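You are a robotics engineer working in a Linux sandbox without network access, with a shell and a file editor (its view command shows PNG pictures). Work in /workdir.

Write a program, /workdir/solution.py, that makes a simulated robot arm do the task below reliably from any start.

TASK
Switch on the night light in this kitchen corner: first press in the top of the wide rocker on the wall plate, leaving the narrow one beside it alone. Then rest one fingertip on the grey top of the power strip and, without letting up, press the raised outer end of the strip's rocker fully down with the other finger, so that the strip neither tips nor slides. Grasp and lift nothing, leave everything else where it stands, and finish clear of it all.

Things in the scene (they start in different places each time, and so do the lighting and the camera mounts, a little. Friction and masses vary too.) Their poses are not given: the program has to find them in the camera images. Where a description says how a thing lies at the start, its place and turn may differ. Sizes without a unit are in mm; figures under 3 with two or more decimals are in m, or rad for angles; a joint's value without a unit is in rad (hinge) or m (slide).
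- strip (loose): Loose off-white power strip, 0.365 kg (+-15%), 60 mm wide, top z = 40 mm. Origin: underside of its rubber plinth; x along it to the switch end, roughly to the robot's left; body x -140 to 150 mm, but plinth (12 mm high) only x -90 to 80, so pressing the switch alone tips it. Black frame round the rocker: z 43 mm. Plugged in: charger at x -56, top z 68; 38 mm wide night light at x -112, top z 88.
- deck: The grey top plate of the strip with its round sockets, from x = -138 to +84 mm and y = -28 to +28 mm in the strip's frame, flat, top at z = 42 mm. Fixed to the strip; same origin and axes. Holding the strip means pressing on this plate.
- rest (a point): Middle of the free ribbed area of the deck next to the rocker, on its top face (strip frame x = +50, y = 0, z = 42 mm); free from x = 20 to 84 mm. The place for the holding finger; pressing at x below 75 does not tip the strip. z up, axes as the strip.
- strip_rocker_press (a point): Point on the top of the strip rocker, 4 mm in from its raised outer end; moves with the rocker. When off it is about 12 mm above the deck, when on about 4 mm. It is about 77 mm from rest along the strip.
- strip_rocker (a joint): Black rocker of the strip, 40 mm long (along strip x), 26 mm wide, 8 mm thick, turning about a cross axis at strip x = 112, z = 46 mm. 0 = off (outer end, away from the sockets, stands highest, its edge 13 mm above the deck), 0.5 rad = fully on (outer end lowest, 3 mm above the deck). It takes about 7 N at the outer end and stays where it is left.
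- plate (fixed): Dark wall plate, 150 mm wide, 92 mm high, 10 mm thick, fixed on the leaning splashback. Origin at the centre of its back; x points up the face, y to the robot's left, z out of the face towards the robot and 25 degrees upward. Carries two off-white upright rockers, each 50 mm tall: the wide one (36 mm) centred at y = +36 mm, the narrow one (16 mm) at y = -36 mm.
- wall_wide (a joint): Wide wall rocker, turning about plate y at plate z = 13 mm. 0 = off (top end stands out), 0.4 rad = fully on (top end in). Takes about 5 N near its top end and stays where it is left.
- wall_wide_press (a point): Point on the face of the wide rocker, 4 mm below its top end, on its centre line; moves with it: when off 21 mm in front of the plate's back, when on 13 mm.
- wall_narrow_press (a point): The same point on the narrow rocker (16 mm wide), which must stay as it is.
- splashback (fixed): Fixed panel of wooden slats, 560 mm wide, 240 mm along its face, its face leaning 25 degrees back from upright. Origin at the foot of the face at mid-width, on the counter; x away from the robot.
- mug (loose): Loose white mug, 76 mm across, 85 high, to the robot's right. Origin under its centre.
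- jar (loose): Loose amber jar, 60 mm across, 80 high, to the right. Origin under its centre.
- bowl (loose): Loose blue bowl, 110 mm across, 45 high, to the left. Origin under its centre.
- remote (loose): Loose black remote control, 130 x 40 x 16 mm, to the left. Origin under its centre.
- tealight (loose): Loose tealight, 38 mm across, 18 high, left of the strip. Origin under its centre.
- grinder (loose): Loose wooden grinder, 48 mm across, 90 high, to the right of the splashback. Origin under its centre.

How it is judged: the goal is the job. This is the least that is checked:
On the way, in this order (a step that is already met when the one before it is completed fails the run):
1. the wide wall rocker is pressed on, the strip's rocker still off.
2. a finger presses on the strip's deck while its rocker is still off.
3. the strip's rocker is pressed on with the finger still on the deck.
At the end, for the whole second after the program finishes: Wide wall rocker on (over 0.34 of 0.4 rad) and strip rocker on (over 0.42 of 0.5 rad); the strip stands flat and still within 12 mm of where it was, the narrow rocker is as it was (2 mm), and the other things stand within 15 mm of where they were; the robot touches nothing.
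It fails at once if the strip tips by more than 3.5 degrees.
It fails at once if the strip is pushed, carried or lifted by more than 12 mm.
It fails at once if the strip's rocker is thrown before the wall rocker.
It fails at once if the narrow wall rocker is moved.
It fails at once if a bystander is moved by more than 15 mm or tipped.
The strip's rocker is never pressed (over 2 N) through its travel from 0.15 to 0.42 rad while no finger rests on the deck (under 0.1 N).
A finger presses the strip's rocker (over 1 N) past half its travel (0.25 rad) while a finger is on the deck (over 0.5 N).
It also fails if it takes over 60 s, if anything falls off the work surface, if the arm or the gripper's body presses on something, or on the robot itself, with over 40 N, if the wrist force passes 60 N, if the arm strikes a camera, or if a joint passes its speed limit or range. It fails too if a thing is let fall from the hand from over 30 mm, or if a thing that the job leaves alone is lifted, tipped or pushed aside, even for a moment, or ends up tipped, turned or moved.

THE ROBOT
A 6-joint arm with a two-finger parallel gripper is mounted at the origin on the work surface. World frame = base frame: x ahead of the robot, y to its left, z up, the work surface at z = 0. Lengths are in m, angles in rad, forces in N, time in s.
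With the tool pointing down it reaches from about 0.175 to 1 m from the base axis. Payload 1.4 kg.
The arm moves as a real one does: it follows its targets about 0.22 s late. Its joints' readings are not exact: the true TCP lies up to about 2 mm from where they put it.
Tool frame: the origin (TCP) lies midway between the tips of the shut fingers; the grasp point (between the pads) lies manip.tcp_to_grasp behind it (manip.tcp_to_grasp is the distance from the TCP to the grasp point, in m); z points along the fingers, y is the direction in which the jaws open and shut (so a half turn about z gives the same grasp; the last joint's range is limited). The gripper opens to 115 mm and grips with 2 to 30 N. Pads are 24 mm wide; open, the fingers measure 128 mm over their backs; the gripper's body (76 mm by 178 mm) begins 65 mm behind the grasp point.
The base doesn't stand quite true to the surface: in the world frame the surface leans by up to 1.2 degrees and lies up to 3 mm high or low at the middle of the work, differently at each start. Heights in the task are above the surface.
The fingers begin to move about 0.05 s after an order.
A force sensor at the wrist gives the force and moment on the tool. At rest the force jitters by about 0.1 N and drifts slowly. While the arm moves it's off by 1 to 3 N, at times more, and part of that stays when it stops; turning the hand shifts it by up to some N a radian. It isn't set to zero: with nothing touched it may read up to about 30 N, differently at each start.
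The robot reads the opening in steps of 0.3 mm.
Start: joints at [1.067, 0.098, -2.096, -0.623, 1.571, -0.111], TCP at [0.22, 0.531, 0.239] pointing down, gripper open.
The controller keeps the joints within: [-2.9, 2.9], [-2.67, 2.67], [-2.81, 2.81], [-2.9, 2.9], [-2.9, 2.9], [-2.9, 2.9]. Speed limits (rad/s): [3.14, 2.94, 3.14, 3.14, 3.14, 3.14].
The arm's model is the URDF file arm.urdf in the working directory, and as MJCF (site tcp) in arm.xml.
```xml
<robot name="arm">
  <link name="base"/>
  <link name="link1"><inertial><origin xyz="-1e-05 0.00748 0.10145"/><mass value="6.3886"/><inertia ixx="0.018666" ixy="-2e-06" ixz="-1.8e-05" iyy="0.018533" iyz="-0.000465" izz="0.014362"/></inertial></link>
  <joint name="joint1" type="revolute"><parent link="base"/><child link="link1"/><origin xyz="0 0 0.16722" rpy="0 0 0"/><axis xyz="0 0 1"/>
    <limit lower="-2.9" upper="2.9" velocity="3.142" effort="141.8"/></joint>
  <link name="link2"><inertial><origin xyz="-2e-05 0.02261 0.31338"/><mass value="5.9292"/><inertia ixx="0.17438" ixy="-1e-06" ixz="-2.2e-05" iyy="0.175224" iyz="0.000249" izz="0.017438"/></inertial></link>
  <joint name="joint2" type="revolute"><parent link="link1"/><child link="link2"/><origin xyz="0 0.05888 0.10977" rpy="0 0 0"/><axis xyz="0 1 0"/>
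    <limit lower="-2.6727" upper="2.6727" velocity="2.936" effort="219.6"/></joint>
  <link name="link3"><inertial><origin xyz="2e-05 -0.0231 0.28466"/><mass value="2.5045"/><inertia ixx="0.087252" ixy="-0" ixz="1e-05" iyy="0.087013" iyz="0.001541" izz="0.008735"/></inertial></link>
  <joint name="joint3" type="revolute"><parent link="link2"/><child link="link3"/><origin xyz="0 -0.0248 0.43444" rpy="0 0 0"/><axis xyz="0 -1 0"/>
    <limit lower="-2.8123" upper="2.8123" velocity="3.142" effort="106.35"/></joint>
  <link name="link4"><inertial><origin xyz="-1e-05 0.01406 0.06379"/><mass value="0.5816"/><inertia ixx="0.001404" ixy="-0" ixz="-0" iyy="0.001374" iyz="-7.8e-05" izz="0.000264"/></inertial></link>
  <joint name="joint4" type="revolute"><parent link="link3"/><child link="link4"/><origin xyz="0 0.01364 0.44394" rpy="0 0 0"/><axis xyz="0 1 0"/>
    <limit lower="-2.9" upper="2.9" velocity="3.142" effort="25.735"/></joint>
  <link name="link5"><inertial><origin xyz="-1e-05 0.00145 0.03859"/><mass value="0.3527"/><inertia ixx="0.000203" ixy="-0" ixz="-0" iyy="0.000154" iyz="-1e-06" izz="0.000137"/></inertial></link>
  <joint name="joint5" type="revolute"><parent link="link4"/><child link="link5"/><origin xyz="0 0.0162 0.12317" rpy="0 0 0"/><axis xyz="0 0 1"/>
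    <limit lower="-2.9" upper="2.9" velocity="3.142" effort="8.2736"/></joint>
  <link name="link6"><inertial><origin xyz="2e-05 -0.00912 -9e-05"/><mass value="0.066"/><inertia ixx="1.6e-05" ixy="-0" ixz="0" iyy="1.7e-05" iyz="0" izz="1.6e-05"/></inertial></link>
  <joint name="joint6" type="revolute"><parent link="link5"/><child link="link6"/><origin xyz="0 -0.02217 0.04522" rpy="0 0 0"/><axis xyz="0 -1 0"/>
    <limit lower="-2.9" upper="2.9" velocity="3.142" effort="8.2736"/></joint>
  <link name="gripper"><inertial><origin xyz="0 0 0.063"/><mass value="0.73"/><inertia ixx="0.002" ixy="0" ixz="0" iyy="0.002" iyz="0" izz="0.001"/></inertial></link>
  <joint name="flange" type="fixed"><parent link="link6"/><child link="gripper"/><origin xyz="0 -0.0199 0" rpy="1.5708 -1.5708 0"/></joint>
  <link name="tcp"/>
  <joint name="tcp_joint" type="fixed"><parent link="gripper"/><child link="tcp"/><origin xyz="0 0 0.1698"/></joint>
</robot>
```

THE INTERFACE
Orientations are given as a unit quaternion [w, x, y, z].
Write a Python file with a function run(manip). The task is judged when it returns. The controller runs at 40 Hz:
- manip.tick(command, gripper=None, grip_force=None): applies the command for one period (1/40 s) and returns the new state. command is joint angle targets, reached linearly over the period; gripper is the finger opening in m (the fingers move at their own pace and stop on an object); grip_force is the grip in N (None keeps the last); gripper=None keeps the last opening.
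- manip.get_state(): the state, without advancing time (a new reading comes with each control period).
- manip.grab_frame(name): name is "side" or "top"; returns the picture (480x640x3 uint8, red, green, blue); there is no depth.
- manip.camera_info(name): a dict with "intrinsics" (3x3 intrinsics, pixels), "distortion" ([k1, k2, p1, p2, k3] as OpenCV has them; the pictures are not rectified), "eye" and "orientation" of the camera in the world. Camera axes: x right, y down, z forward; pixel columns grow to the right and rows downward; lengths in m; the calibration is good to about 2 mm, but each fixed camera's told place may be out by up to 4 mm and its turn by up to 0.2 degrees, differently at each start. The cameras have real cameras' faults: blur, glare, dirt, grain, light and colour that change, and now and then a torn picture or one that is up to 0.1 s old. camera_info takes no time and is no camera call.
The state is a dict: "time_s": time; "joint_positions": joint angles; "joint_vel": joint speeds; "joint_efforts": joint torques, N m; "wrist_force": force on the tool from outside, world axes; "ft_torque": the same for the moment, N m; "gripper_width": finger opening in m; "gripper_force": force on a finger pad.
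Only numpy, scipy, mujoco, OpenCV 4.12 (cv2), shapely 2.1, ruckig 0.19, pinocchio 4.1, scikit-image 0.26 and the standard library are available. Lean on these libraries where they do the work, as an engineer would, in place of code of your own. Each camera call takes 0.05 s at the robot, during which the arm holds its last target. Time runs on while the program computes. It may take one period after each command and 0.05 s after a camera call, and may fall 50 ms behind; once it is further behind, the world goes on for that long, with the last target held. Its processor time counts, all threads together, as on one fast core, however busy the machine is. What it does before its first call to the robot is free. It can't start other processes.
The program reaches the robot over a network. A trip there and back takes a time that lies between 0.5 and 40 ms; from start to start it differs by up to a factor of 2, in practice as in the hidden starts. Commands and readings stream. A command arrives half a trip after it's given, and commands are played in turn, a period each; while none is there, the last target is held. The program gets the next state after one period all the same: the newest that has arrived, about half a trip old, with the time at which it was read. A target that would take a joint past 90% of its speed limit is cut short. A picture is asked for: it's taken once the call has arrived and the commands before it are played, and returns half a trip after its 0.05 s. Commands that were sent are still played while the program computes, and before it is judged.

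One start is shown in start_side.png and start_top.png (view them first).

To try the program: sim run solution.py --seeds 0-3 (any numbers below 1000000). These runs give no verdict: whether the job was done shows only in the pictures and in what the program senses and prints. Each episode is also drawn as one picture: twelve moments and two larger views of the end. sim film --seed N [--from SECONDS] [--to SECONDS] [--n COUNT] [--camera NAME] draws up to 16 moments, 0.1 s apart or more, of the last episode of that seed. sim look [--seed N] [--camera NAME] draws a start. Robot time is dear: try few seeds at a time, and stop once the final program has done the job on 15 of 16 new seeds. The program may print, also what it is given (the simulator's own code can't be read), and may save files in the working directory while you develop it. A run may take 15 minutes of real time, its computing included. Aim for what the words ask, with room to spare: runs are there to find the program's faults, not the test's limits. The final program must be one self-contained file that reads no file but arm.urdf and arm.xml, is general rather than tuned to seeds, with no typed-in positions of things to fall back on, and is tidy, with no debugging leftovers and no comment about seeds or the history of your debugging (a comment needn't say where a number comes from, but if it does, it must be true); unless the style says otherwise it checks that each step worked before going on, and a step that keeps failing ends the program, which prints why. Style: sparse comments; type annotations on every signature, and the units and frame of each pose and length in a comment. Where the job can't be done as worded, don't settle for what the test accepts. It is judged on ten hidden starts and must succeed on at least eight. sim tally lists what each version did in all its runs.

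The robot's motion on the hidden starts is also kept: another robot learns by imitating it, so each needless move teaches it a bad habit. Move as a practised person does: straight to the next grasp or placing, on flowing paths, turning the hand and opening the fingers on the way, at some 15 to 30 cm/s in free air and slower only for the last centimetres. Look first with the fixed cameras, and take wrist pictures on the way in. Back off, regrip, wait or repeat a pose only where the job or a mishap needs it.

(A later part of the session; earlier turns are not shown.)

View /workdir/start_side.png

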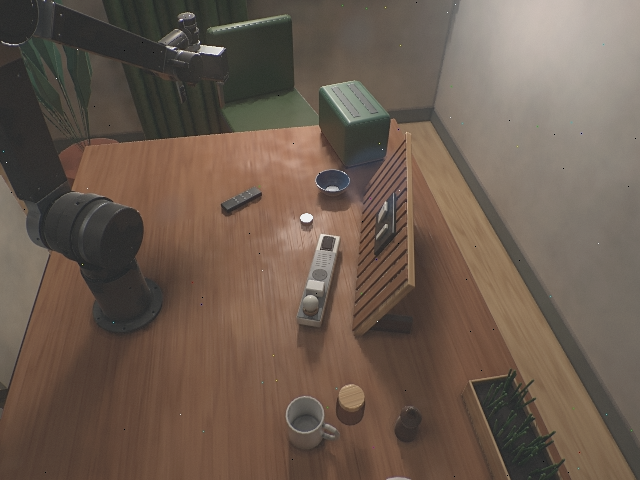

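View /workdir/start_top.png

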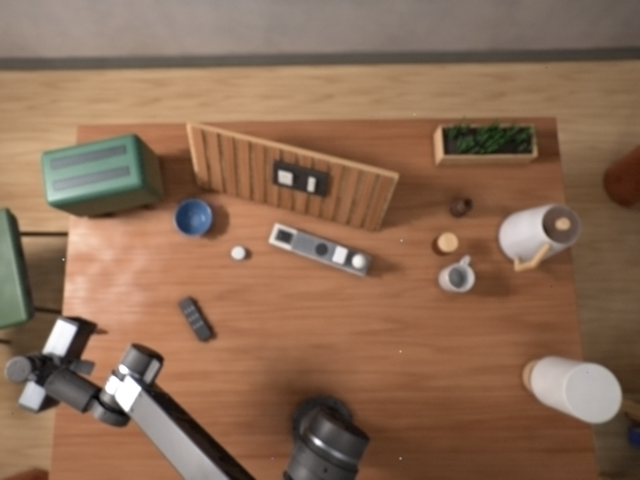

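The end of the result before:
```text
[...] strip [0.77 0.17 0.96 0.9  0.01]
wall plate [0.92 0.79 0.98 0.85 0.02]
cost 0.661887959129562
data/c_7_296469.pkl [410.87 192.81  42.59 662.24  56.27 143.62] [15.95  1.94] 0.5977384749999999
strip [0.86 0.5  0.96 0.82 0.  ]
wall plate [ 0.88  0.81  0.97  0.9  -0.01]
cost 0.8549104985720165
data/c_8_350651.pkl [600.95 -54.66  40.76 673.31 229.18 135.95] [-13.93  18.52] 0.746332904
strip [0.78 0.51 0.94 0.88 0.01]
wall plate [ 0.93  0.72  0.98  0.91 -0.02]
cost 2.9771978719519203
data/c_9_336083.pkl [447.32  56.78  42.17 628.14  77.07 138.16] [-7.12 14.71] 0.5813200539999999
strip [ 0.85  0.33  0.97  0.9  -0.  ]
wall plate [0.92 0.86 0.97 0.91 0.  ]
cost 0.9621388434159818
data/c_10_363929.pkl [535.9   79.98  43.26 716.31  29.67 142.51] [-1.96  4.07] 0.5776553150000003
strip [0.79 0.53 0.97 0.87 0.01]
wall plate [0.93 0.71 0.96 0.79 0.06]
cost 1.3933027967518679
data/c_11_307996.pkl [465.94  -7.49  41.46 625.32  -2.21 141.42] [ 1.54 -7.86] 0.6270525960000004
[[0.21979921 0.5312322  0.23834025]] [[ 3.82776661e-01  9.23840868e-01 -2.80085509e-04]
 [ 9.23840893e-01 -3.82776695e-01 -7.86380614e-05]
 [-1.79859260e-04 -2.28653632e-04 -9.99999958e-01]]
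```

```bash
cd /workdir; sim run e.py --seeds 4; python -c "import matplotlib" ; cat > pl.py <<'E'
import pickle,numpy as np,cv2,sys
from scipy.spatial.transform import Rotation as R
np.set_printoptions(precision=2,suppress=True,linewidth=200)
d=pickle.load(open(sys.argv[1] if len(sys.argv)>1 else 'last.pkl','rb'));L=d['log']
for i,r in enumerate(L):
    tag=r[1]
    if tag in(0,3,8) and i%8 or i%2: continue
    o,A=d['plate'] if tag<3 else d['strip']
    w=r[16:22]-r[22:28]
    y=R.from_quat(r[12:16]).as_matrix()[:,1]@A; yc=R.from_quat(r[5:9]).as_matrix()[:,1]@A
    print('%.2f %d'%(r[0],tag),(r[2:5]-o)@A*1e3,(r[9:12]-o)@A*1e3,'t %.3f %.3f'%(-yc[2],-y[2]),w[:3]@A,w[3:]@A*10,'%.1f %.1f'%(r[28]*1e3,r[29]))
if d['pics']:
  cv2.imwrite('pics/P.png',np.vstack([np.hstack([cv2.resize(p[c][y:y+220,x:x+160],None,fx=3,fy=3,interpolation=cv2.INTER_CUBIC) for p in d['pics']]) for c,x,y in((0,240,150),(1,260,120))])[...,::-1])
E
python pl.py
```

View /workdir/pics/P.png

```text
seed 4: ran (17.91 s, 0.12 s of it while the program computed)
  peaks (forces smoothed over 0.04 s; joint_speed as a share of its limit): {'wrist_N': 43.07, 'joint_speed': 0.33}
  printed:
    strip [0.77 0.26 0.96 0.89 0.01]
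    wall plate [0.91 0.75 0.98 0.9  0.01]
    cost 0.13575560846728077
    [[0.41034048 0.12252998 0.04242731]
     [0.5965783  0.07591993 0.1396989 ]] 0.5167 [[ 3.82760924e-01  9.23846971e-01 -9.22086232e-04]
     [ 9.23845571e-01 -3.82761965e-01 -1.62428920e-03]
     [-1.85353420e-03 -2.30150847e-04 -9.99998256e-01]]
    -1.0
seed 4 drawn, picture: /workdir/pics/film_13_4.png
1 run
0.54 0 [ -8.57 543.71 250.22] [ -8.55 543.73 250.21] t 0.702 0.702 [-0.02  0.02  0.1 ] [-0.1  -0.06 -0.14] 115.2 0.0
0.74 0 [ -8.1  538.18 249.22] [ -8.54 543.66 250.24] t 0.686 0.701 [-0.05  0.07 -0.05] [-0.22 -0.19 -0.06] 96.7 0.0
0.94 0 [ -5.87 511.9  244.36] [ -8.2  538.19 249.16] t 0.647 0.687 [-0.41  1.3  -0.87] [ 0.04  0.15 -0.29] 65.1 0.0
1.14 0 [ -1.93 464.18 235.1 ] [ -6.24 513.92 244.54] t 0.587 0.652 [0.25 1.61 0.2 ] [-0.14  0.18 -0.33] 33.2 0.0
1.34 0 [  2.38 409.73 223.69] [ -2.22 470.17 235.96] t 0.511 0.596 [ 0.83 -0.4  -1.54] [0.09 0.52 0.07] 3.3 0.0
1.54 0 [  6.42 355.44 211.25] [  2.33 417.46 225.03] t 0.421 0.522 [-1.6  -1.23 -0.67] [-0.05  0.95  0.12] 0.6 0.0
1.74 0 [ 10.13 301.43 197.53] [  6.47 363.53 212.77] t 0.326 0.435 [-1.55 -0.08 -0.4 ] [0.1  1.39 0.44] 0.6 0.0
1.94 0 [ 13.41 247.85 182.14] [ 10.25 309.62 199.21] t 0.232 0.341 [ 0.82 -0.68  1.04] [0.11 1.86 0.25] 0.6 0.0
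2.14 0 [ 16.08 194.93 164.52] [ 14.35 256.24 184.41] t 0.146 0.247 [0.02 3.78 0.05] [0.38 2.14 0.31] 0.6 0.0
2.34 0 [ 17.86 143.18 143.65] [ 17.32 203.5  167.28] t 0.076 0.160 [-0.94  1.39 -0.22] [0.35 2.47 0.14] 0.6 0.0
2.54 0 [ 18.1   93.88 117.52] [ 18.72 151.85 147.17] t 0.026 0.088 [-0.82  1.04  1.36] [0.57 2.88 0.13] 0.6 0.0
2.74 0 [15.44 53.35 83.65] [ 18.67 102.64 122.18] t 0.002 0.035 [-0.14  1.77  0.18] [ 0.57  3.02 -0.04] 0.6 0.0
2.94 0 [10.5  37.44 53.49] [16.49 61.53 90.14] t 0.000 0.005 [ 0.57  3.76 -1.04] [0.35 3.09 0.06] 0.6 0.0
3.14 0 [ 8.02 36.01 41.97] [11.37 40.87 60.32] t 0.000 -0.002 [ 0.24  2.23 -0.4 ] [0.58 2.91 0.11] 0.6 0.0
3.24 1 [ 7.81 36.   40.84] [ 9.17 37.55 50.98] t 0.000 -0.002 [-1.2   1.35 -1.36] [ 0.52  3.03 -0.07] 0.6 0.0
3.29 1 [ 7.81 36.   40.44] [ 8.52 36.9  47.94] t 0.000 -0.002 [-0.09  1.3  -1.03] [ 0.56  2.95 -0.18] 0.6 0.0
3.34 1 [ 7.81 36.   40.04] [ 8.24 36.43 45.8 ] t 0.000 -0.002 [-0.19  0.79 -0.85] [0.52 3.03 0.08] 0.6 0.0
3.39 1 [ 7.81 36.   39.64] [ 8.22 36.07 44.32] t 0.000 -0.001 [-0.13  1.2  -1.11] [ 0.7   3.07 -0.11] 0.6 0.0
3.44 1 [ 7.81 36.   39.24] [ 8.39 35.82 43.27] t 0.000 -0.001 [-0.13  0.77 -1.16] [ 0.43  2.98 -0.1 ] 0.6 0.0
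3.49 1 [ 7.81 36.   38.84] [ 8.54 35.69 42.44] t 0.000 -0.001 [-0.55  1.48 -0.6 ] [0.61 3.06 0.04] 0.6 0.0
3.54 1 [ 7.81 36.   38.44] [ 8.71 35.69 41.71] t 0.000 -0.001 [-0.5   1.34 -0.54] [ 0.82  3.14 -0.1 ] 0.6 0.0
3.59 1 [ 7.81 36.   38.04] [ 8.76 35.75 41.03] t 0.000 -0.001 [-0.25  1.47 -0.71] [ 0.51  3.01 -0.01] 0.6 0.0
3.64 1 [ 7.81 36.   37.64] [ 8.71 35.84 40.38] t 0.000 -0.000 [-0.56  0.55 -0.29] [ 0.11  0.08 -0.09] 0.6 0.0
3.69 1 [ 7.81 36.   37.24] [ 8.58 35.9  39.78] t 0.000 -0.000 [-0.25 -0.01  0.17] [ 0.35 -0.02 -0.09] 0.6 0.0
3.74 1 [ 7.81 36.   36.84] [ 8.44 35.98 39.2 ] t 0.000 0.000 [-0.09 -0.06  0.12] [-0.09  0.15  0.02] 0.6 0.0
3.79 1 [ 7.81 36.   36.44] [ 8.26 36.03 38.67] t 0.000 0.000 [-0.02  0.31  0.06] [ 0.06 -0.05 -0.16] 0.6 0.0
3.84 1 [ 7.81 36.   36.04] [ 8.12 36.06 38.16] t 0.000 0.000 [0.11 0.17 0.49] [0.02 0.1  0.08] 0.6 0.0
3.89 1 [ 7.81 36.   35.64] [ 8.03 36.07 37.7 ] t 0.000 0.000 [-0.45  0.14  0.31] [0.06 0.   0.02] 0.6 0.0
3.94 1 [ 7.81 36.   35.24] [ 7.95 36.07 37.23] t 0.000 0.000 [-0.48  0.09  0.29] [ 0.12 -0.02 -0.02] 0.6 0.0
3.99 1 [ 7.81 36.   34.84] [ 7.93 36.06 36.79] t 0.000 0.000 [-0.42 -0.2   0.34] [ 0.04  0.09 -0.09] 0.6 0.0
4.04 1 [ 7.81 36.   34.44] [ 7.89 36.05 36.36] t 0.000 0.000 [-0.7  -0.11  0.25] [ 0.24  0.06 -0.25] 0.6 0.0
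4.09 1 [ 7.81 36.   34.04] [ 7.86 36.04 35.94] t 0.000 0.000 [-0.49  0.02  0.07] [ 0.17  0.12 -0.02] 0.6 0.0
4.14 1 [ 7.81 36.   33.64] [ 7.84 36.04 35.52] t 0.000 0.000 [-0.33 -0.16  0.28] [-0.05  0.03 -0.27] 0.6 0.0
4.19 1 [ 7.81 36.   33.24] [ 7.85 36.02 35.11] t 0.000 0.000 [-0.38 -0.48  0.46] [-0.12  0.12  0.09] 0.6 0.0
4.24 1 [ 7.81 36.   32.84] [ 7.84 36.01 34.7 ] t 0.000 0.000 [-0.48 -0.39  0.19] [-0.06  0.08 -0.07] 0.6 0.0
4.29 1 [ 7.81 36.   32.44] [ 7.82 36.01 34.29] t 0.000 0.000 [-0.69 -0.2   0.01] [-0.11  0.   -0.11] 0.6 0.0
4.34 1 [ 7.81 36.   32.04] [ 7.81 36.03 33.88] t 0.000 0.000 [-0.41 -0.17  0.13] [-0.02  0.09 -0.03] 0.6 0.0
4.39 1 [ 7.81 36.   31.64] [ 7.83 36.01 33.48] t 0.000 0.000 [-0.36 -0.16  0.28] [ 0.04  0.09 -0.12] 0.6 0.0
4.44 1 [ 7.81 36.   31.24] [ 7.8  36.02 33.08] t 0.000 0.000 [-0.28 -0.28  0.2 ] [ 0.1   0.07 -0.17] 0.6 0.0
4.49 1 [ 7.81 36.   30.84] [ 7.79 36.   32.68] t 0.000 0.000 [-0.44  0.04  0.21] [-0.05 -0.01 -0.06] 0.6 0.0
4.54 1 [ 7.81 36.   30.44] [ 7.8  36.   32.28] t 0.000 -0.000 [-0.51  0.11  0.05] [ 0.06 -0.09 -0.09] 0.6 0.0
4.59 1 [ 7.81 36.   30.04] [ 7.8  36.01 31.87] t 0.000 0.000 [-0.28  0.18  0.08] [ 0.02 -0.02  0.04] 0.6 0.0
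4.64 1 [ 7.81 36.   29.64] [ 7.8  36.   31.47] t 0.000 0.000 [-0.29 -0.2   0.07] [ 0.09  0.05 -0.03] 0.6 0.0
4.69 1 [ 7.81 36.   29.24] [ 7.8  36.   31.08] t 0.000 0.000 [-0.14 -0.17  0.07] [-0.25  0.13 -0.1 ] 0.6 0.0
4.74 1 [ 7.81 36.   28.84] [ 7.81 36.01 30.67] t 0.000 0.000 [-0.02 -0.12  0.13] [0.18 0.08 0.11] 0.6 0.0
4.79 1 [ 7.81 36.   28.44] [ 7.8  35.99 30.27] t 0.000 -0.000 [ 0.24 -0.42  0.52] [-0.01 -0.02  0.  ] 0.6 0.0
4.84 1 [ 7.81 36.   28.04] [ 7.8  36.   29.88] t 0.000 0.000 [0.35 0.01 0.22] [-0.02  0.1  -0.15] 0.6 0.0
4.89 1 [ 7.81 36.   27.64] [ 7.82 35.99 29.48] t 0.000 -0.000 [0.03 0.17 0.08] [ 0.13  0.17 -0.2 ] 0.6 0.0
4.94 1 [ 7.81 36.   27.24] [ 7.81 36.01 29.07] t 0.000 0.000 [-0.23  0.1   0.31] [ 0.09  0.18 -0.09] 0.6 0.0
4.99 1 [ 7.81 36.   26.84] [ 7.81 36.   28.67] t 0.000 0.000 [-0.23 -0.01  0.19] [-0.01  0.19 -0.02] 0.6 0.0
5.04 1 [ 7.81 36.   26.44] [ 7.8  36.01 28.27] t 0.000 0.000 [-0.28  0.15  0.  ] [-0.02  0.05  0.12] 0.6 0.0
5.09 1 [ 7.81 36.   26.04] [ 7.79 36.   27.88] t 0.000 0.000 [-0.27  0.51  0.12] [ 0.08  0.08 -0.02] 0.6 0.0
5.14 1 [ 7.81 36.   25.64] [ 7.8  36.   27.47] t 0.000 0.000 [-0.29  0.42  0.04] [-0.02  0.13 -0.16] 0.6 0.0
5.19 1 [ 7.81 36.   25.24] [ 7.81 36.01 27.06] t 0.000 0.000 [-0.44  0.15  0.23] [ 0.25  0.09 -0.04] 0.6 0.0
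5.24 1 [ 7.81 36.   24.84] [ 7.81 36.01 26.67] t 0.000 0.000 [-0.36  0.02 -0.22] [ 0.22  0.19 -0.03] 0.6 0.0
5.29 1 [ 7.81 36.   24.44] [ 7.8  35.99 26.27] t 0.000 -0.000 [0.09 0.07 0.44] [ 0.06  0.26 -0.02] 0.6 0.1
5.34 1 [ 7.81 36.   24.04] [ 7.81 35.98 25.93] t 0.000 -0.000 [0.06 0.18 4.64] [ 0.46  3.54 -0.21] 0.6 2.1
5.39 1 [ 7.81 36.   23.64] [ 7.75 35.98 25.7 ] t 0.000 -0.000 [0.75 0.52 9.29] [ 0.73  7.21 -0.36] 0.6 4.3
5.44 1 [ 7.81 36.   23.24] [ 7.82 35.98 25.5 ] t 0.000 -0.000 [ 1.38  0.54 10.12] [ 0.65  6.75 -0.41] 0.6 4.6
5.49 1 [ 7.81 36.   22.84] [ 7.95 35.99 25.19] t 0.000 -0.000 [ 1.79  0.36 10.  ] [ 0.42  6.57 -0.57] 0.6 4.8
5.54 1 [ 7.81 36.   22.44] [ 8.1  35.99 24.81] t 0.000 -0.000 [ 1.7   0.44 10.16] [ 0.74  6.37 -0.39] 0.6 4.9
5.59 1 [ 7.81 36.   22.04] [ 8.29 35.96 24.38] t 0.000 -0.000 [2.42 0.76 9.89] [ 0.88  5.87 -0.46] 0.6 4.9
5.64 1 [ 7.81 36.   21.64] [ 8.41 35.96 23.93] t 0.000 -0.000 [2.55 0.96 9.86] [ 0.83  5.52 -0.39] 0.6 4.9
5.69 1 [ 7.81 36.   21.24] [ 8.58 35.97 23.51] t 0.000 -0.000 [2.77 0.48 9.87] [ 0.79  4.86 -0.69] 0.6 4.8
5.74 1 [ 7.81 36.   20.84] [ 8.71 35.97 23.08] t 0.000 -0.000 [3.18 0.4  9.63] [ 1.04  4.57 -0.61] 0.6 4.8
5.79 1 [ 7.81 36.   20.44] [ 8.82 35.95 22.64] t 0.000 -0.000 [3.19 0.71 9.82] [ 1.04  4.06 -0.84] 0.6 4.8
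5.84 1 [ 7.81 36.   20.04] [ 8.92 35.95 22.2 ] t 0.000 -0.000 [3.   0.77 9.74] [ 1.02  4.01 -0.72] 0.6 4.8
5.89 1 [ 7.81 36.   19.64] [ 9.   35.97 21.79] t 0.000 -0.000 [3.02 0.53 9.5 ] [ 0.99  3.47 -0.66] 0.6 4.7
5.94 1 [ 7.81 36.   19.24] [ 9.04 35.96 21.38] t 0.000 -0.000 [3.13 0.65 9.28] [ 1.2   3.2  -0.65] 0.6 4.7
5.99 1 [ 7.81 36.   18.84] [ 9.12 35.97 20.96] t 0.000 -0.000 [3.38 0.51 9.2 ] [ 0.95  3.04 -0.49] 0.6 4.7
6.04 1 [ 7.81 36.   18.44] [ 9.12 35.96 20.59] t 0.000 -0.000 [ 3.63  1.   13.43] [ 1.48  6.67 -1.1 ] 0.6 7.0
6.09 2 [ 7.81 36.   18.24] [ 9.13 35.96 20.4 ] t 0.000 -0.001 [ 4.32  1.44 19.39] [ 1.99 11.71 -1.6 ] 0.6 9.9
6.14 2 [ 7.81 36.   18.24] [ 9.12 35.95 20.29] t 0.000 -0.001 [ 4.91  1.36 22.72] [ 2.01 13.6  -1.39] 0.6 11.7
6.19 2 [ 7.81 36.   18.24] [ 9.12 35.94 20.2 ] t 0.000 -0.001 [ 5.66  1.65 26.91] [ 2.16 16.72 -1.51] 0.6 13.6
6.24 2 [ 7.81 36.   18.24] [ 9.1  35.94 20.1 ] t 0.000 -0.001 [ 6.1   1.73 30.15] [ 2.41 19.35 -1.67] 0.6 15.3
6.29 2 [ 7.81 36.   18.24] [ 9.08 35.95 20.06] t 0.000 -0.001 [ 6.45  1.8  31.9 ] [ 2.53 20.38 -1.6 ] 0.6 16.1
6.34 2 [ 7.81 36.   18.24] [ 9.06 35.96 20.04] t 0.000 -0.001 [ 6.58  1.77 32.69] [ 2.58 20.95 -1.86] 0.6 16.6
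6.39 2 [ 7.81 36.   18.24] [ 9.06 35.94 20.03] t 0.000 -0.001 [ 6.68  1.78 33.24] [ 2.79 21.58 -1.89] 0.6 16.8
6.44 2 [ 7.81 36.   18.24] [ 9.11 35.91 20.  ] t 0.000 -0.002 [ 6.65  1.83 33.6 ] [ 2.6  21.8  -1.76] 0.6 17.0
6.49 2 [ 7.81 36.   18.24] [ 9.08 35.94 20.01] t 0.000 -0.001 [ 6.73  1.84 33.71] [ 2.57 22.08 -2.  ] 0.6 17.1
6.54 2 [ 7.81 36.   18.24] [ 9.06 35.96 20.  ] t 0.000 -0.001 [ 6.69  1.81 33.87] [ 2.62 22.24 -1.83] 0.6 17.2
6.88 3 [ -50.83 -153.59  113.13] [ -51.91 -154.99  113.99] t -0.000 -0.006 [-6.81 26.61 18.57] [22.15  9.64 -5.2 ] 11.1 16.4
7.08 3 [ -50.83 -133.88  119.1 ] [ -51.98 -153.88  113.51] t 0.016 -0.000 [-0.35  0.52 -0.3 ] [-0.11 -0.08 -0.08] 42.4 0.0
7.28 3 [-46.22 -90.62 119.69] [ -49.71 -135.1   115.02] t 0.069 0.018 [ 0.04 -0.32  0.59] [-0.37  0.09 -0.03] 72.6 0.0
7.47 3 [-36.76 -40.36 100.23] [-45.99 -97.15 117.98] t 0.135 0.063 [1.04 0.14 1.86] [-0.99  0.46  0.08] 75.9 0.0
7.67 3 [-29.14  -8.08  61.78] [-37.88 -50.57 103.83] t 0.190 0.123 [ 1.21 -1.46  2.34] [-1.69  0.54 -0.  ] 75.9 0.0
7.88 3 [-27.16  -0.44  31.45] [-30.52 -17.05  70.47] t 0.217 0.177 [-0.16 -2.38  1.51] [-2.3   0.99  0.27] 75.9 0.0
8.07 3 [-27.04  -0.    21.94] [-27.32  -3.21  38.  ] t 0.218 0.209 [-1.08  0.33 -0.64] [-3.01  1.16  0.21] 75.9 0.0
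8.18 4 [-27.04   0.    21.13] [-26.77  -0.81  28.56] t 0.218 0.215 [-1.28  0.27  0.45] [-3.36  1.32  0.27] 75.9 0.0
8.22 4 [-27.04   0.    20.88] [-26.7   -0.18  25.7 ] t 0.218 0.216 [-0.32 -0.48  0.71] [-3.59  1.31  0.08] 75.9 0.0
8.28 4 [-27.04   0.    20.63] [-26.67   0.16  23.87] t 0.218 0.217 [ 0.28 -0.22  0.67] [-3.38  1.16  0.29] 75.9 0.0
8.32 4 [-27.04   0.    20.38] [-26.74   0.17  22.88] t 0.218 0.218 [ 0.24 -0.11  0.73] [-3.28  1.29  0.18] 75.9 0.0
8.38 4 [-27.04   0.    20.13] [-26.82   0.01  22.41] t 0.218 0.218 [0.19 0.27 0.73] [-3.35  1.26  0.34] 75.9 0.0
8.43 4 [-27.04   0.    19.88] [-26.92  -0.21  22.16] t 0.218 0.218 [0.09 0.36 0.82] [-3.37  1.33  0.27] 75.9 0.0
8.47 4 [-27.04   0.    19.63] [-26.99  -0.38  21.95] t 0.218 0.218 [0.17 0.1  0.89] [-3.42  1.19  0.32] 75.9 0.0
8.53 4 [-27.04   0.    19.38] [-27.04  -0.44  21.66] t 0.218 0.218 [-0.22  0.1  -0.17] [ 0.09 -0.07  0.01] 75.9 0.0
8.57 4 [-27.04   0.    19.13] [-27.06  -0.42  21.27] t 0.218 0.218 [-0.24  0.04 -0.28] [ 0.05 -0.05  0.04] 75.9 0.0
8.62 4 [-27.04   0.    18.88] [-27.08  -0.35  20.86] t 0.218 0.218 [-0.46 -0.17 -0.14] [-0.    0.08 -0.06] 75.9 0.0
8.68 4 [-27.04   0.    18.63] [-27.08  -0.29  20.43] t 0.218 0.218 [-0.54 -0.42 -0.02] [-0.2   0.03  0.02] 75.9 0.0
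8.72 4 [-27.04   0.    18.38] [-27.07  -0.2   20.01] t 0.218 0.218 [-0.17 -0.36  0.02] [ 0.22  0.02 -0.1 ] 75.9 0.0
8.78 4 [-27.04   0.    18.13] [-27.06  -0.14  19.61] t 0.218 0.218 [-0.31 -0.52  0.1 ] [-0.09  0.2   0.07] 75.9 0.0
8.82 4 [-27.04   0.    17.88] [-27.06  -0.1   19.27] t 0.218 0.218 [-0.27 -0.35 -0.03] [-0.21  0.07  0.18] 75.9 0.0
8.88 4 [-27.04   0.    17.63] [-27.05  -0.08  18.95] t 0.218 0.218 [-0.5  -0.22  0.03] [ 0.09  0.12 -0.19] 75.9 0.0
8.93 4 [-27.04   0.    17.38] [-27.05  -0.06  18.66] t 0.218 0.218 [-0.24 -0.41  0.2 ] [ 0.03  0.21 -0.15] 75.9 0.0
8.97 4 [-27.04   0.    17.13] [-27.03  -0.03  18.36] t 0.218 0.218 [-0.5  -0.56  0.04] [-0.06 -0.01 -0.07] 75.9 0.0
9.03 4 [-27.04   0.    16.88] [-27.05  -0.02  18.1 ] t 0.218 0.218 [-0.28 -0.25  0.  ] [ 0.   -0.2  -0.03] 75.9 0.0
9.07 4 [-27.04   0.    16.63] [-27.03  -0.01  17.83] t 0.218 0.218 [-0.49 -0.23  0.26] [-0.02  0.14 -0.09] 75.9 0.0
9.12 4 [-27.04   0.    16.38] [-27.04   0.    17.56] t 0.218 0.218 [-0.61 -0.24  0.4 ] [-0.02  0.15  0.06] 75.9 0.0
9.18 4 [-27.04   0.    16.13] [-27.04  -0.02  17.31] t 0.218 0.218 [-0.23 -0.18  0.37] [-0.04 -0.01  0.17] 75.9 0.0
9.22 4 [-27.04   0.    15.88] [-27.05  -0.01  17.04] t 0.218 0.218 [-0.56 -0.49  0.29] [ 0.07 -0.13 -0.17] 75.9 0.0
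9.28 4 [-27.04   0.    15.63] [-27.03   0.    16.8 ] t 0.218 0.218 [-0.55 -0.46  0.25] [ 0.13  0.14 -0.  ] 75.9 0.0
9.32 4 [-27.04   0.    15.38] [-27.05   0.01  16.54] t 0.218 0.218 [-0.31 -0.26  0.38] [ 0.07 -0.02 -0.11] 75.9 0.0
9.38 4 [-27.04   0.    15.13] [-27.05   0.02  16.27] t 0.218 0.218 [-0.25 -0.29  0.31] [ 0.04  0.04 -0.03] 75.9 0.0
9.43 4 [-27.04   0.    14.88] [-27.04   0.01  16.02] t 0.218 0.218 [-0.1  -0.31  0.22] [ 0.08  0.02 -0.12] 75.9 0.0
9.47 4 [-27.04   0.    14.63] [-27.05   0.01  15.78] t 0.218 0.218 [-0.27 -0.5   0.43] [0.24 0.07 0.03] 75.9 0.0
9.53 4 [-27.04   0.    14.38] [-27.03   0.02  15.53] t 0.218 0.218 [-0.45 -0.38  0.32] [ 0.01 -0.03  0.01] 75.9 0.0
9.57 4 [-27.04   0.    14.13] [-27.04   0.04  15.27] t 0.218 0.218 [-0.43 -0.27  0.53] [0.03 0.   0.01] 75.9 0.0
9.62 4 [-27.04   0.    13.88] [-27.04   0.01  15.02] t 0.218 0.218 [-0.43 -0.38  0.33] [0.11 0.17 0.06] 75.9 0.0
9.68 4 [-27.04   0.    13.63] [-27.04  -0.01  14.78] t 0.218 0.218 [-0.45 -0.46  0.4 ] [ 0.01  0.1  -0.01] 75.9 0.0
9.72 4 [-27.04   0.    13.38] [-27.05  -0.04  14.55] t 0.218 0.218 [-0.31 -0.36  0.26] [-0.02  0.08 -0.04] 75.9 0.0
9.78 4 [-27.04   0.    13.13] [-27.05  -0.05  14.3 ] t 0.218 0.218 [-0.53 -0.34  0.32] [-0.03 -0.04 -0.11] 75.9 0.0
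9.82 4 [-27.04   0.    12.88] [-27.06  -0.03  14.05] t 0.218 0.218 [-0.68 -0.33  0.09] [-0.06  0.04 -0.05] 75.9 0.0
9.88 4 [-27.04   0.    12.63] [-27.05  -0.03  13.8 ] t 0.218 0.218 [-0.47 -0.12  0.23] [0.15 0.26 0.09] 75.9 0.0
9.93 4 [-27.04   0.    12.38] [-27.04  -0.04  13.55] t 0.218 0.218 [-0.5  -0.39  0.22] [ 0.21 -0.13  0.06] 75.9 0.0
9.97 4 [-27.04   0.    12.13] [-27.04  -0.02  13.28] t 0.218 0.218 [-0.55 -0.23  0.34] [0.   0.01 0.17] 75.9 0.0
10.03 4 [-27.04   0.    11.88] [-27.05  -0.02  13.03] t 0.218 0.218 [-0.47 -0.13  0.13] [ 0.14  0.04 -0.13] 75.9 0.0
10.07 4 [-27.04   0.    11.63] [-27.06  -0.02  12.79] t 0.218 0.218 [-0.3   0.28  1.32] [0.73 0.12 0.01] 75.9 0.7
10.12 4 [-27.04   0.    11.38] [-27.06  -0.11  12.65] t 0.218 0.218 [0.48 2.59 5.67] [ 5.9  -0.96 -0.27] 75.9 2.8
10.18 5 [-27.04   0.    11.26] [-27.08  -0.18  12.54] t 0.218 0.218 [ 1.    6.23 11.24] [12.78 -2.55 -0.1 ] 75.9 5.5
10.22 5 [-27.04   0.    11.26] [-27.1   -0.22  12.42] t 0.218 0.218 [ 2.06  9.21 15.91] [19.16 -3.87 -0.28] 75.9 7.8
10.28 5 [-27.04   0.    11.26] [-27.1   -0.3   12.37] t 0.218 0.218 [ 2.65 12.37 20.1 ] [25.15 -4.98 -0.39] 75.9 10.0
10.32 5 [-27.04   0.    11.26] [-27.13  -0.35  12.33] t 0.218 0.218 [ 3.   14.39 23.24] [29.22 -5.89 -0.23] 75.9 11.6
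10.38 5 [-27.04   0.    11.26] [-27.12  -0.36  12.31] t 0.218 0.218 [ 3.19 15.18 24.74] [30.2  -6.07 -0.14] 75.9 12.2
10.43 5 [-27.04   0.    11.26] [-27.13  -0.35  12.29] t 0.218 0.217 [ 3.21 15.35 25.17] [30.9  -5.88 -0.44] 75.9 12.5
10.47 5 [-27.04   0.    11.26] [-27.13  -0.34  12.28] t 0.218 0.217 [ 3.21 15.71 25.58] [31.29 -6.05 -0.1 ] 75.9 12.6
10.53 5 [-27.04   0.    11.26] [-27.12  -0.37  12.29] t 0.218 0.217 [ 3.22 15.84 25.78] [31.73 -6.39 -0.3 ] 75.9 12.7
10.57 5 [-27.04   0.    11.26] [-27.13  -0.37  12.29] t 0.218 0.217 [ 3.3  15.92 26.04] [31.88 -6.3  -0.28] 75.9 12.8
10.62 5 [-27.04   0.    11.26] [-27.13  -0.37  12.28] t 0.218 0.217 [ 3.26 15.95 26.09] [31.92 -6.34 -0.18] 75.9 12.8
10.81 6 [-27.02   0.    11.2 ] [-27.12  -0.37  12.28] t 0.217 0.217 [ 3.24 16.1  26.12] [32.19 -6.18 -0.34] 75.9 12.9
10.86 6 [-26.99   0.    11.07] [-27.14  -0.37  12.29] t 0.214 0.217 [ 3.31 16.01 26.19] [32.28 -6.36 -0.4 ] 75.9 12.9
10.91 6 [-26.97   0.    10.94] [-27.13  -0.39  12.29] t 0.211 0.217 [ 3.36 16.1  26.01] [31.94 -6.44 -0.38] 75.9 12.8
10.96 6 [-26.94   0.    10.82] [-27.15  -0.4   12.28] t 0.208 0.217 [ 4.19 15.9  26.08] [32.13 -8.17 -0.5 ] 75.9 12.8
11.01 6 [-26.91   0.    10.69] [-27.15  -0.4   12.24] t 0.205 0.217 [ 5.2  15.93 26.18] [31.88 -9.62 -0.46] 75.9 12.9
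11.06 6 [-26.89   0.    10.57] [-27.14  -0.39  12.15] t 0.202 0.215 [ 5.63 15.72 26.22] [31.64 -9.93 -0.52] 75.9 12.9
11.11 6 [-26.86   0.    10.44] [-27.14  -0.4   12.08] t 0.199 0.213 [ 5.36 15.82 26.15] [ 31.67 -10.06  -0.46] 75.9 12.9
11.16 6 [-26.84   0.    10.31] [-27.12  -0.4   11.95] t 0.196 0.210 [ 5.29 15.95 26.53] [31.86 -9.99 -0.51] 75.9 13.0
11.21 6 [-26.81   0.    10.19] [-27.1   -0.41  11.84] t 0.193 0.207 [ 5.35 16.07 26.4 ] [31.94 -9.75 -0.57] 75.9 13.0
11.26 6 [-26.79   0.    10.06] [-27.06  -0.38  11.7 ] t 0.190 0.205 [ 5.52 15.94 26.53] [31.88 -9.73 -0.75] 75.9 13.0
11.31 6 [-26.76   0.     9.93] [-27.04  -0.39  11.59] t 0.187 0.202 [ 5.37 16.01 26.25] [31.97 -9.34 -0.88] 75.9 13.0
11.36 6 [-26.74   0.     9.81] [-27.    -0.38  11.45] t 0.184 0.199 [ 5.46 16.16 26.24] [32.05 -9.15 -0.99] 75.9 13.0
11.41 6 [-26.71   0.     9.68] [-26.99  -0.37  11.33] t 0.181 0.196 [ 5.7  15.92 26.12] [31.82 -9.4  -1.05] 75.9 13.0
11.46 6 [-26.69   0.     9.55] [-26.96  -0.36  11.18] t 0.179 0.193 [ 5.6  15.65 26.24] [31.78 -9.16 -1.2 ] 75.9 12.9
11.51 6 [-26.67   0.     9.43] [-26.94  -0.38  11.08] t 0.176 0.190 [ 5.64 15.41 25.9 ] [31.66 -8.97 -1.25] 75.9 12.9
11.56 6 [-26.65   0.     9.3 ] [-26.91  -0.37  10.94] t 0.173 0.187 [ 5.55 15.91 25.96] [31.65 -9.04 -1.26] 75.9 12.9
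11.61 6 [-26.62   0.     9.17] [-26.88  -0.37  10.81] t 0.170 0.184 [ 5.52 15.86 25.91] [31.47 -8.73 -1.49] 75.9 12.9
11.66 6 [-26.6    0.     9.04] [-26.86  -0.38  10.69] t 0.167 0.181 [ 5.69 15.32 25.81] [31.4  -8.78 -1.48] 75.9 12.8
11.71 6 [-26.58   0.     8.92] [-26.83  -0.35  10.54] t 0.164 0.178 [ 5.67 15.37 25.76] [31.36 -8.61 -1.65] 75.9 12.8
11.76 6 [-26.56   0.     8.79] [-26.81  -0.36  10.41] t 0.161 0.175 [ 5.78 15.34 25.56] [31.54 -8.65 -1.8 ] 75.9 12.8
11.81 6 [-26.54   0.     8.66] [-26.79  -0.35  10.28] t 0.158 0.172 [ 5.5  15.33 25.93] [31.35 -8.47 -1.81] 75.9 12.7
11.86 6 [-26.52   0.     8.53] [-26.78  -0.36  10.16] t 0.155 0.169 [ 5.33 15.64 25.78] [31.48 -8.56 -1.91] 75.9 12.7
11.91 6 [-26.5    0.     8.41] [-26.75  -0.32   9.99] t 0.152 0.166 [ 5.38 15.75 25.81] [31.23 -8.37 -2.15] 75.9 12.7
11.96 6 [-26.48   0.     8.28] [-26.73  -0.35   9.88] t 0.149 0.163 [ 5.39 15.41 25.96] [31.43 -8.14 -1.98] 75.9 12.7
12.01 6 [-26.46   0.     8.15] [-26.7   -0.33   9.75] t 0.146 0.161 [ 5.24 15.42 25.67] [31.29 -8.2  -2.4 ] 75.9 12.6
12.06 6 [-26.44   0.     8.02] [-26.69  -0.31   9.61] t 0.143 0.158 [ 5.59 15.58 25.38] [31.21 -8.13 -2.16] 75.9 12.6
12.11 6 [-26.42   0.     7.9 ] [-26.67  -0.32   9.5 ] t 0.140 0.155 [ 5.41 15.27 25.23] [31.06 -8.04 -2.42] 75.9 12.6
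12.16 6 [-26.41   0.     7.77] [-26.64  -0.34   9.38] t 0.137 0.152 [ 5.76 15.37 25.52] [31.16 -7.81 -2.55] 75.9 12.5
12.21 6 [-26.39   0.     7.64] [-26.62  -0.35   9.25] t 0.134 0.149 [ 4.9  16.19 26.66] [32.56 -8.89 -2.56] 75.9 13.3
12.26 6 [-26.37   0.     7.51] [-26.58  -0.39   9.17] t 0.131 0.146 [ 4.49 16.44 27.57] [ 34.07 -10.33  -2.26] 75.9 13.6
12.31 6 [-26.35   0.     7.39] [-26.55  -0.38   9.06] t 0.128 0.143 [ 4.17 16.78 27.5 ] [ 33.68 -10.88  -1.88] 75.9 13.5
12.36 6 [-26.34  -0.     7.26] [-26.51  -0.39   8.96] t 0.125 0.141 [ 4.21 16.36 27.77] [ 33.74 -11.28  -1.84] 75.9 13.4
12.41 6 [-26.32   0.     7.13] [-26.47  -0.38   8.82] t 0.122 0.138 [ 4.38 16.71 27.8 ] [ 34.   -11.65  -1.99] 75.9 13.4
12.46 6 [-26.31   0.     7.  ] [-26.44  -0.42   8.73] t 0.119 0.135 [ 3.47 12.81 22.59] [ 25.24 -10.1   -2.1 ] 75.9 11.1
12.51 6 [-26.29   0.     6.87] [-26.5   -0.75   8.71] t 0.116 0.132 [ 1.99  8.02 17.04] [16.55 -9.06 -0.22] 75.9 8.1
12.56 6 [-26.28   0.     6.75] [-26.45  -0.79   8.54] t 0.113 0.129 [ 3.25 10.72 21.43] [ 22.04 -10.61  -0.35] 76.2 10.3
12.61 6 [-26.26   0.     6.62] [-26.44  -0.81   8.4 ] t 0.110 0.126 [ 3.67 11.1  21.69] [ 23.14 -10.59  -0.58] 76.2 10.5
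12.66 6 [-26.25   0.     6.49] [-26.44  -0.8    8.25] t 0.107 0.123 [ 3.51 11.07 21.52] [ 23.23 -10.3   -1.03] 76.2 10.4
12.71 6 [-26.23   0.     6.36] [-26.41  -0.81   8.13] t 0.104 0.120 [ 3.57 11.52 21.6 ] [ 23.58 -10.64  -1.06] 76.2 10.4
12.76 6 [-26.22   0.     6.23] [-26.38  -0.82   8.  ] t 0.101 0.117 [ 3.62 11.61 21.41] [ 23.57 -10.4   -1.21] 76.2 10.3
12.81 6 [-26.21   0.     6.1 ] [-26.34  -0.82   7.86] t 0.098 0.114 [ 3.45 11.88 21.98] [ 24.79 -10.61  -1.13] 76.2 10.6
12.86 6 [-26.2    0.     5.98] [-26.35  -0.82   7.74] t 0.095 0.111 [ 3.74 11.99 21.62] [ 24.57 -10.66  -1.53] 76.2 10.6
12.91 6 [-26.18   0.     5.85] [-26.32  -0.85   7.61] t 0.092 0.108 [ 3.66 12.57 22.15] [ 25.63 -10.8   -1.69] 76.2 10.8
12.96 6 [-26.17   0.     5.72] [-26.29  -0.83   7.47] t 0.089 0.105 [ 3.88 12.87 22.39] [ 25.84 -11.09  -1.5 ] 76.2 11.0
13.01 6 [-26.16   0.     5.59] [-26.36  -1.01   7.43] t 0.086 0.102 [ 2.34  7.18 16.67] [15.61 -8.85 -1.01] 76.2 8.0
13.06 6 [-26.15   0.     5.46] [-26.31  -1.03   7.28] t 0.083 0.099 [ 2.85  8.77 17.6 ] [17.67 -9.78 -0.88] 76.2 8.7
13.11 6 [-26.14   0.     5.33] [-26.3   -1.02   7.11] t 0.080 0.096 [ 3.41  9.23 18.66] [ 19.27 -10.03  -1.07] 76.2 9.4
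13.16 6 [-26.13   0.     5.2 ] [-26.27  -1.02   6.99] t 0.077 0.093 [ 3.2   9.48 18.72] [ 19.64 -10.3   -1.06] 76.2 9.6
13.21 6 [-26.12   0.     5.08] [-26.25  -1.     6.86] t 0.074 0.090 [ 3.68  9.32 18.88] [ 19.72 -10.29  -1.1 ] 76.2 9.6
13.26 6 [-26.11   0.     4.95] [-26.23  -1.02   6.73] t 0.071 0.087 [ 3.8   9.62 18.98] [ 19.96 -10.16  -1.06] 76.2 9.6
13.31 6 [-26.1    0.     4.82] [-26.18  -1.04   6.6 ] t 0.068 0.085 [ 3.84  9.1  18.42] [ 18.44 -10.36  -0.62] 76.2 9.3
13.36 6 [-26.09   0.     4.69] [-26.17  -1.06   6.48] t 0.065 0.082 [ 4.03  9.65 18.44] [ 19.04 -10.36  -0.39] 76.2 9.5
13.41 6 [-26.08   0.     4.56] [-26.14  -1.03   6.32] t 0.062 0.079 [ 4.02  9.4  18.52] [ 19.58 -10.35  -0.87] 76.2 9.7
13.46 6 [-26.08   0.     4.43] [-26.12  -1.03   6.2 ] t 0.059 0.076 [ 3.87  9.43 18.62] [ 19.45 -10.12  -0.61] 76.2 9.8
13.51 6 [-26.07   0.     4.3 ] [-26.15  -1.05   6.07] t 0.056 0.072 [ 3.64  9.15 17.92] [18.83 -9.71 -1.07] 76.2 9.4
13.56 6 [-26.06   0.     4.17] [-26.14  -1.04   5.93] t 0.053 0.070 [ 3.73  9.25 17.85] [18.9  -9.7  -1.23] 76.2 9.6
13.61 6 [-26.05   0.     4.05] [-26.14  -1.07   5.81] t 0.050 0.066 [ 3.98  9.23 17.73] [19.2  -9.56 -1.19] 76.2 9.7
13.66 6 [-26.05  -0.     3.92] [-26.12  -1.04   5.66] t 0.047 0.063 [ 4.02  9.48 18.12] [19.06 -9.59 -1.24] 76.2 9.7
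13.71 6 [-26.04   0.     3.79] [-26.11  -1.02   5.52] t 0.044 0.061 [ 4.04  9.34 17.81] [18.83 -9.58 -1.32] 76.2 9.7
13.76 6 [-26.04   0.     3.66] [-26.13  -1.02   5.39] t 0.041 0.057 [ 3.65  9.46 17.6 ] [18.8  -9.43 -1.46] 76.2 9.7
13.81 6 [-26.03   0.     3.53] [-26.13  -1.01   5.24] t 0.038 0.054 [ 3.52  8.88 17.26] [18.44 -9.18 -1.44] 76.2 9.6
13.86 6 [-26.03   0.     3.4 ] [-26.12  -1.03   5.13] t 0.035 0.051 [ 3.41  8.9  18.07] [18.72 -9.53 -1.58] 76.2 10.0
13.91 6 [-26.02   0.     3.27] [-26.02  -1.09   5.06] t 0.032 0.049 [ 3.92  9.56 19.29] [ 19.61 -11.23  -0.8 ] 76.2 10.5
13.96 6 [-26.02   0.     3.14] [-25.92  -1.16   5.01] t 0.029 0.046 [ 4.1  10.9  21.47] [ 22.12 -12.18  -0.91] 76.2 11.5
14.01 6 [-26.02  -0.     3.01] [-25.84  -1.22   4.97] t 0.026 0.044 [ 4.77 11.75 23.32] [ 23.76 -13.56  -1.  ] 76.2 12.3
14.06 6 [-26.01   0.     2.89] [-25.73  -1.26   4.92] t 0.023 0.041 [ 5.23 12.51 24.49] [ 25.66 -14.41  -0.83] 76.2 13.1
14.11 6 [-26.01   0.     2.76] [-25.63  -1.32   4.87] t 0.020 0.038 [ 5.67 13.07 26.06] [ 27.5  -15.55  -0.96] 76.2 13.9
14.16 6 [-26.01   0.     2.63] [-25.52  -1.36   4.82] t 0.017 0.035 [ 6.03 14.22 27.78] [ 29.42 -16.5   -0.87] 76.2 14.7
14.21 6 [-26.    0.    2.5] [-25.41  -1.39   4.77] t 0.014 0.033 [ 6.31 15.17 29.4 ] [ 30.74 -17.48  -1.04] 76.2 15.5
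14.26 6 [-26.    -0.     2.37] [-25.33  -1.43   4.74] t 0.011 0.030 [ 6.84 15.77 30.62] [ 31.84 -18.16  -1.31] 76.2 16.2
14.31 7 [-26.    0.    2.3] [-25.22  -1.44   4.66] t 0.010 0.027 [ 7.58 16.71 31.89] [ 33.39 -19.04  -1.42] 76.2 17.0
14.36 7 [-26.    0.    2.3] [-25.09  -1.52   4.65] t 0.010 0.024 [ 7.84 17.65 33.83] [ 35.04 -20.15  -1.48] 76.2 17.8
14.41 7 [-26.    0.    2.3] [-24.99  -1.55   4.59] t 0.010 0.022 [ 8.01 18.1  35.5 ] [ 36.78 -20.38  -1.66] 76.2 18.6
14.46 7 [-26.    0.    2.3] [-24.92  -1.57   4.56] t 0.010 0.020 [ 8.14 18.94 36.93] [ 37.77 -20.72  -1.83] 76.2 19.3
14.51 7 [-26.    0.    2.3] [-24.84  -1.56   4.51] t 0.010 0.018 [ 8.38 19.08 37.47] [ 38.38 -20.9   -1.87] 76.2 19.6
14.56 7 [-26.    0.    2.3] [-24.83  -1.59   4.51] t 0.010 0.017 [ 8.63 19.14 37.49] [ 38.69 -21.22  -1.89] 76.2 19.6
14.61 7 [-26.    0.    2.3] [-24.8   -1.61   4.52] t 0.010 0.016 [ 8.75 19.15 37.4 ] [ 38.6  -21.47  -1.94] 76.2 19.6
14.66 7 [-26.    0.    2.3] [-24.78  -1.6    4.5 ] t 0.010 0.016 [ 8.89 19.07 37.33] [ 38.4  -21.47  -1.79] 76.2 19.6
14.71 7 [-26.    0.    2.3] [-24.77  -1.59   4.49] t 0.010 0.016 [ 9.07 19.17 37.17] [ 38.41 -21.68  -1.93] 76.2 19.6
14.76 7 [-26.    0.    2.3] [-24.77  -1.62   4.5 ] t 0.010 0.016 [ 8.92 19.11 37.28] [ 38.23 -21.73  -1.81] 76.2 19.6
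14.94 8 [-26.     0.     2.31] [-24.77  -1.6    4.49] t 0.010 0.015 [ 9.05 19.21 37.19] [ 38.3  -21.73  -1.93] 76.2 19.6
15.14 8 [-26.     0.     7.84] [-24.75  -1.59   4.48] t 0.010 0.015 [ 9.14 19.07 37.14] [ 38.6  -21.95  -1.78] 76.2 19.6
15.34 8 [-26.     0.    33.74] [-25.92  -0.4    7.38] t 0.010 0.011 [-0.88 -1.66  0.06] [-0.52 -1.29 -0.7 ] 75.9 0.0
15.54 8 [-26.     0.    70.87] [-25.8    0.76  28.35] t 0.010 0.012 [-1.15  0.25 -1.  ] [-0.19 -1.33 -0.58] 75.9 0.0
15.74 8 [-26.     0.    96.77] [-25.94  -0.26  63.92] t 0.010 0.011 [-1.23  0.62 -1.52] [-0.11 -1.4  -0.75] 75.9 0.0
15.94 8 [-26.    0.  102.3] [-26.12  -1.43  92.4 ] t 0.010 0.010 [-0.19 -0.52 -0.42] [-0.23 -1.43 -0.78] 75.9 0.0
16.14 8 [-26.    0.  102.3] [-26.04  -0.35 100.48] t 0.010 0.010 [-0.   -0.24 -0.35] [-0.04 -1.37 -0.9 ] 75.9 0.0
16.34 8 [-26.    0.  102.3] [-25.94   0.56 100.6 ] t 0.010 0.011 [-0.14  0.05 -0.59] [ 0.11 -1.38 -0.67] 75.9 0.0
Traceback (most recent call last):
  File "<string>", line 1, in <module>
    import matplotlib
ModuleNotFoundError: No module named 'matplotlib'
```

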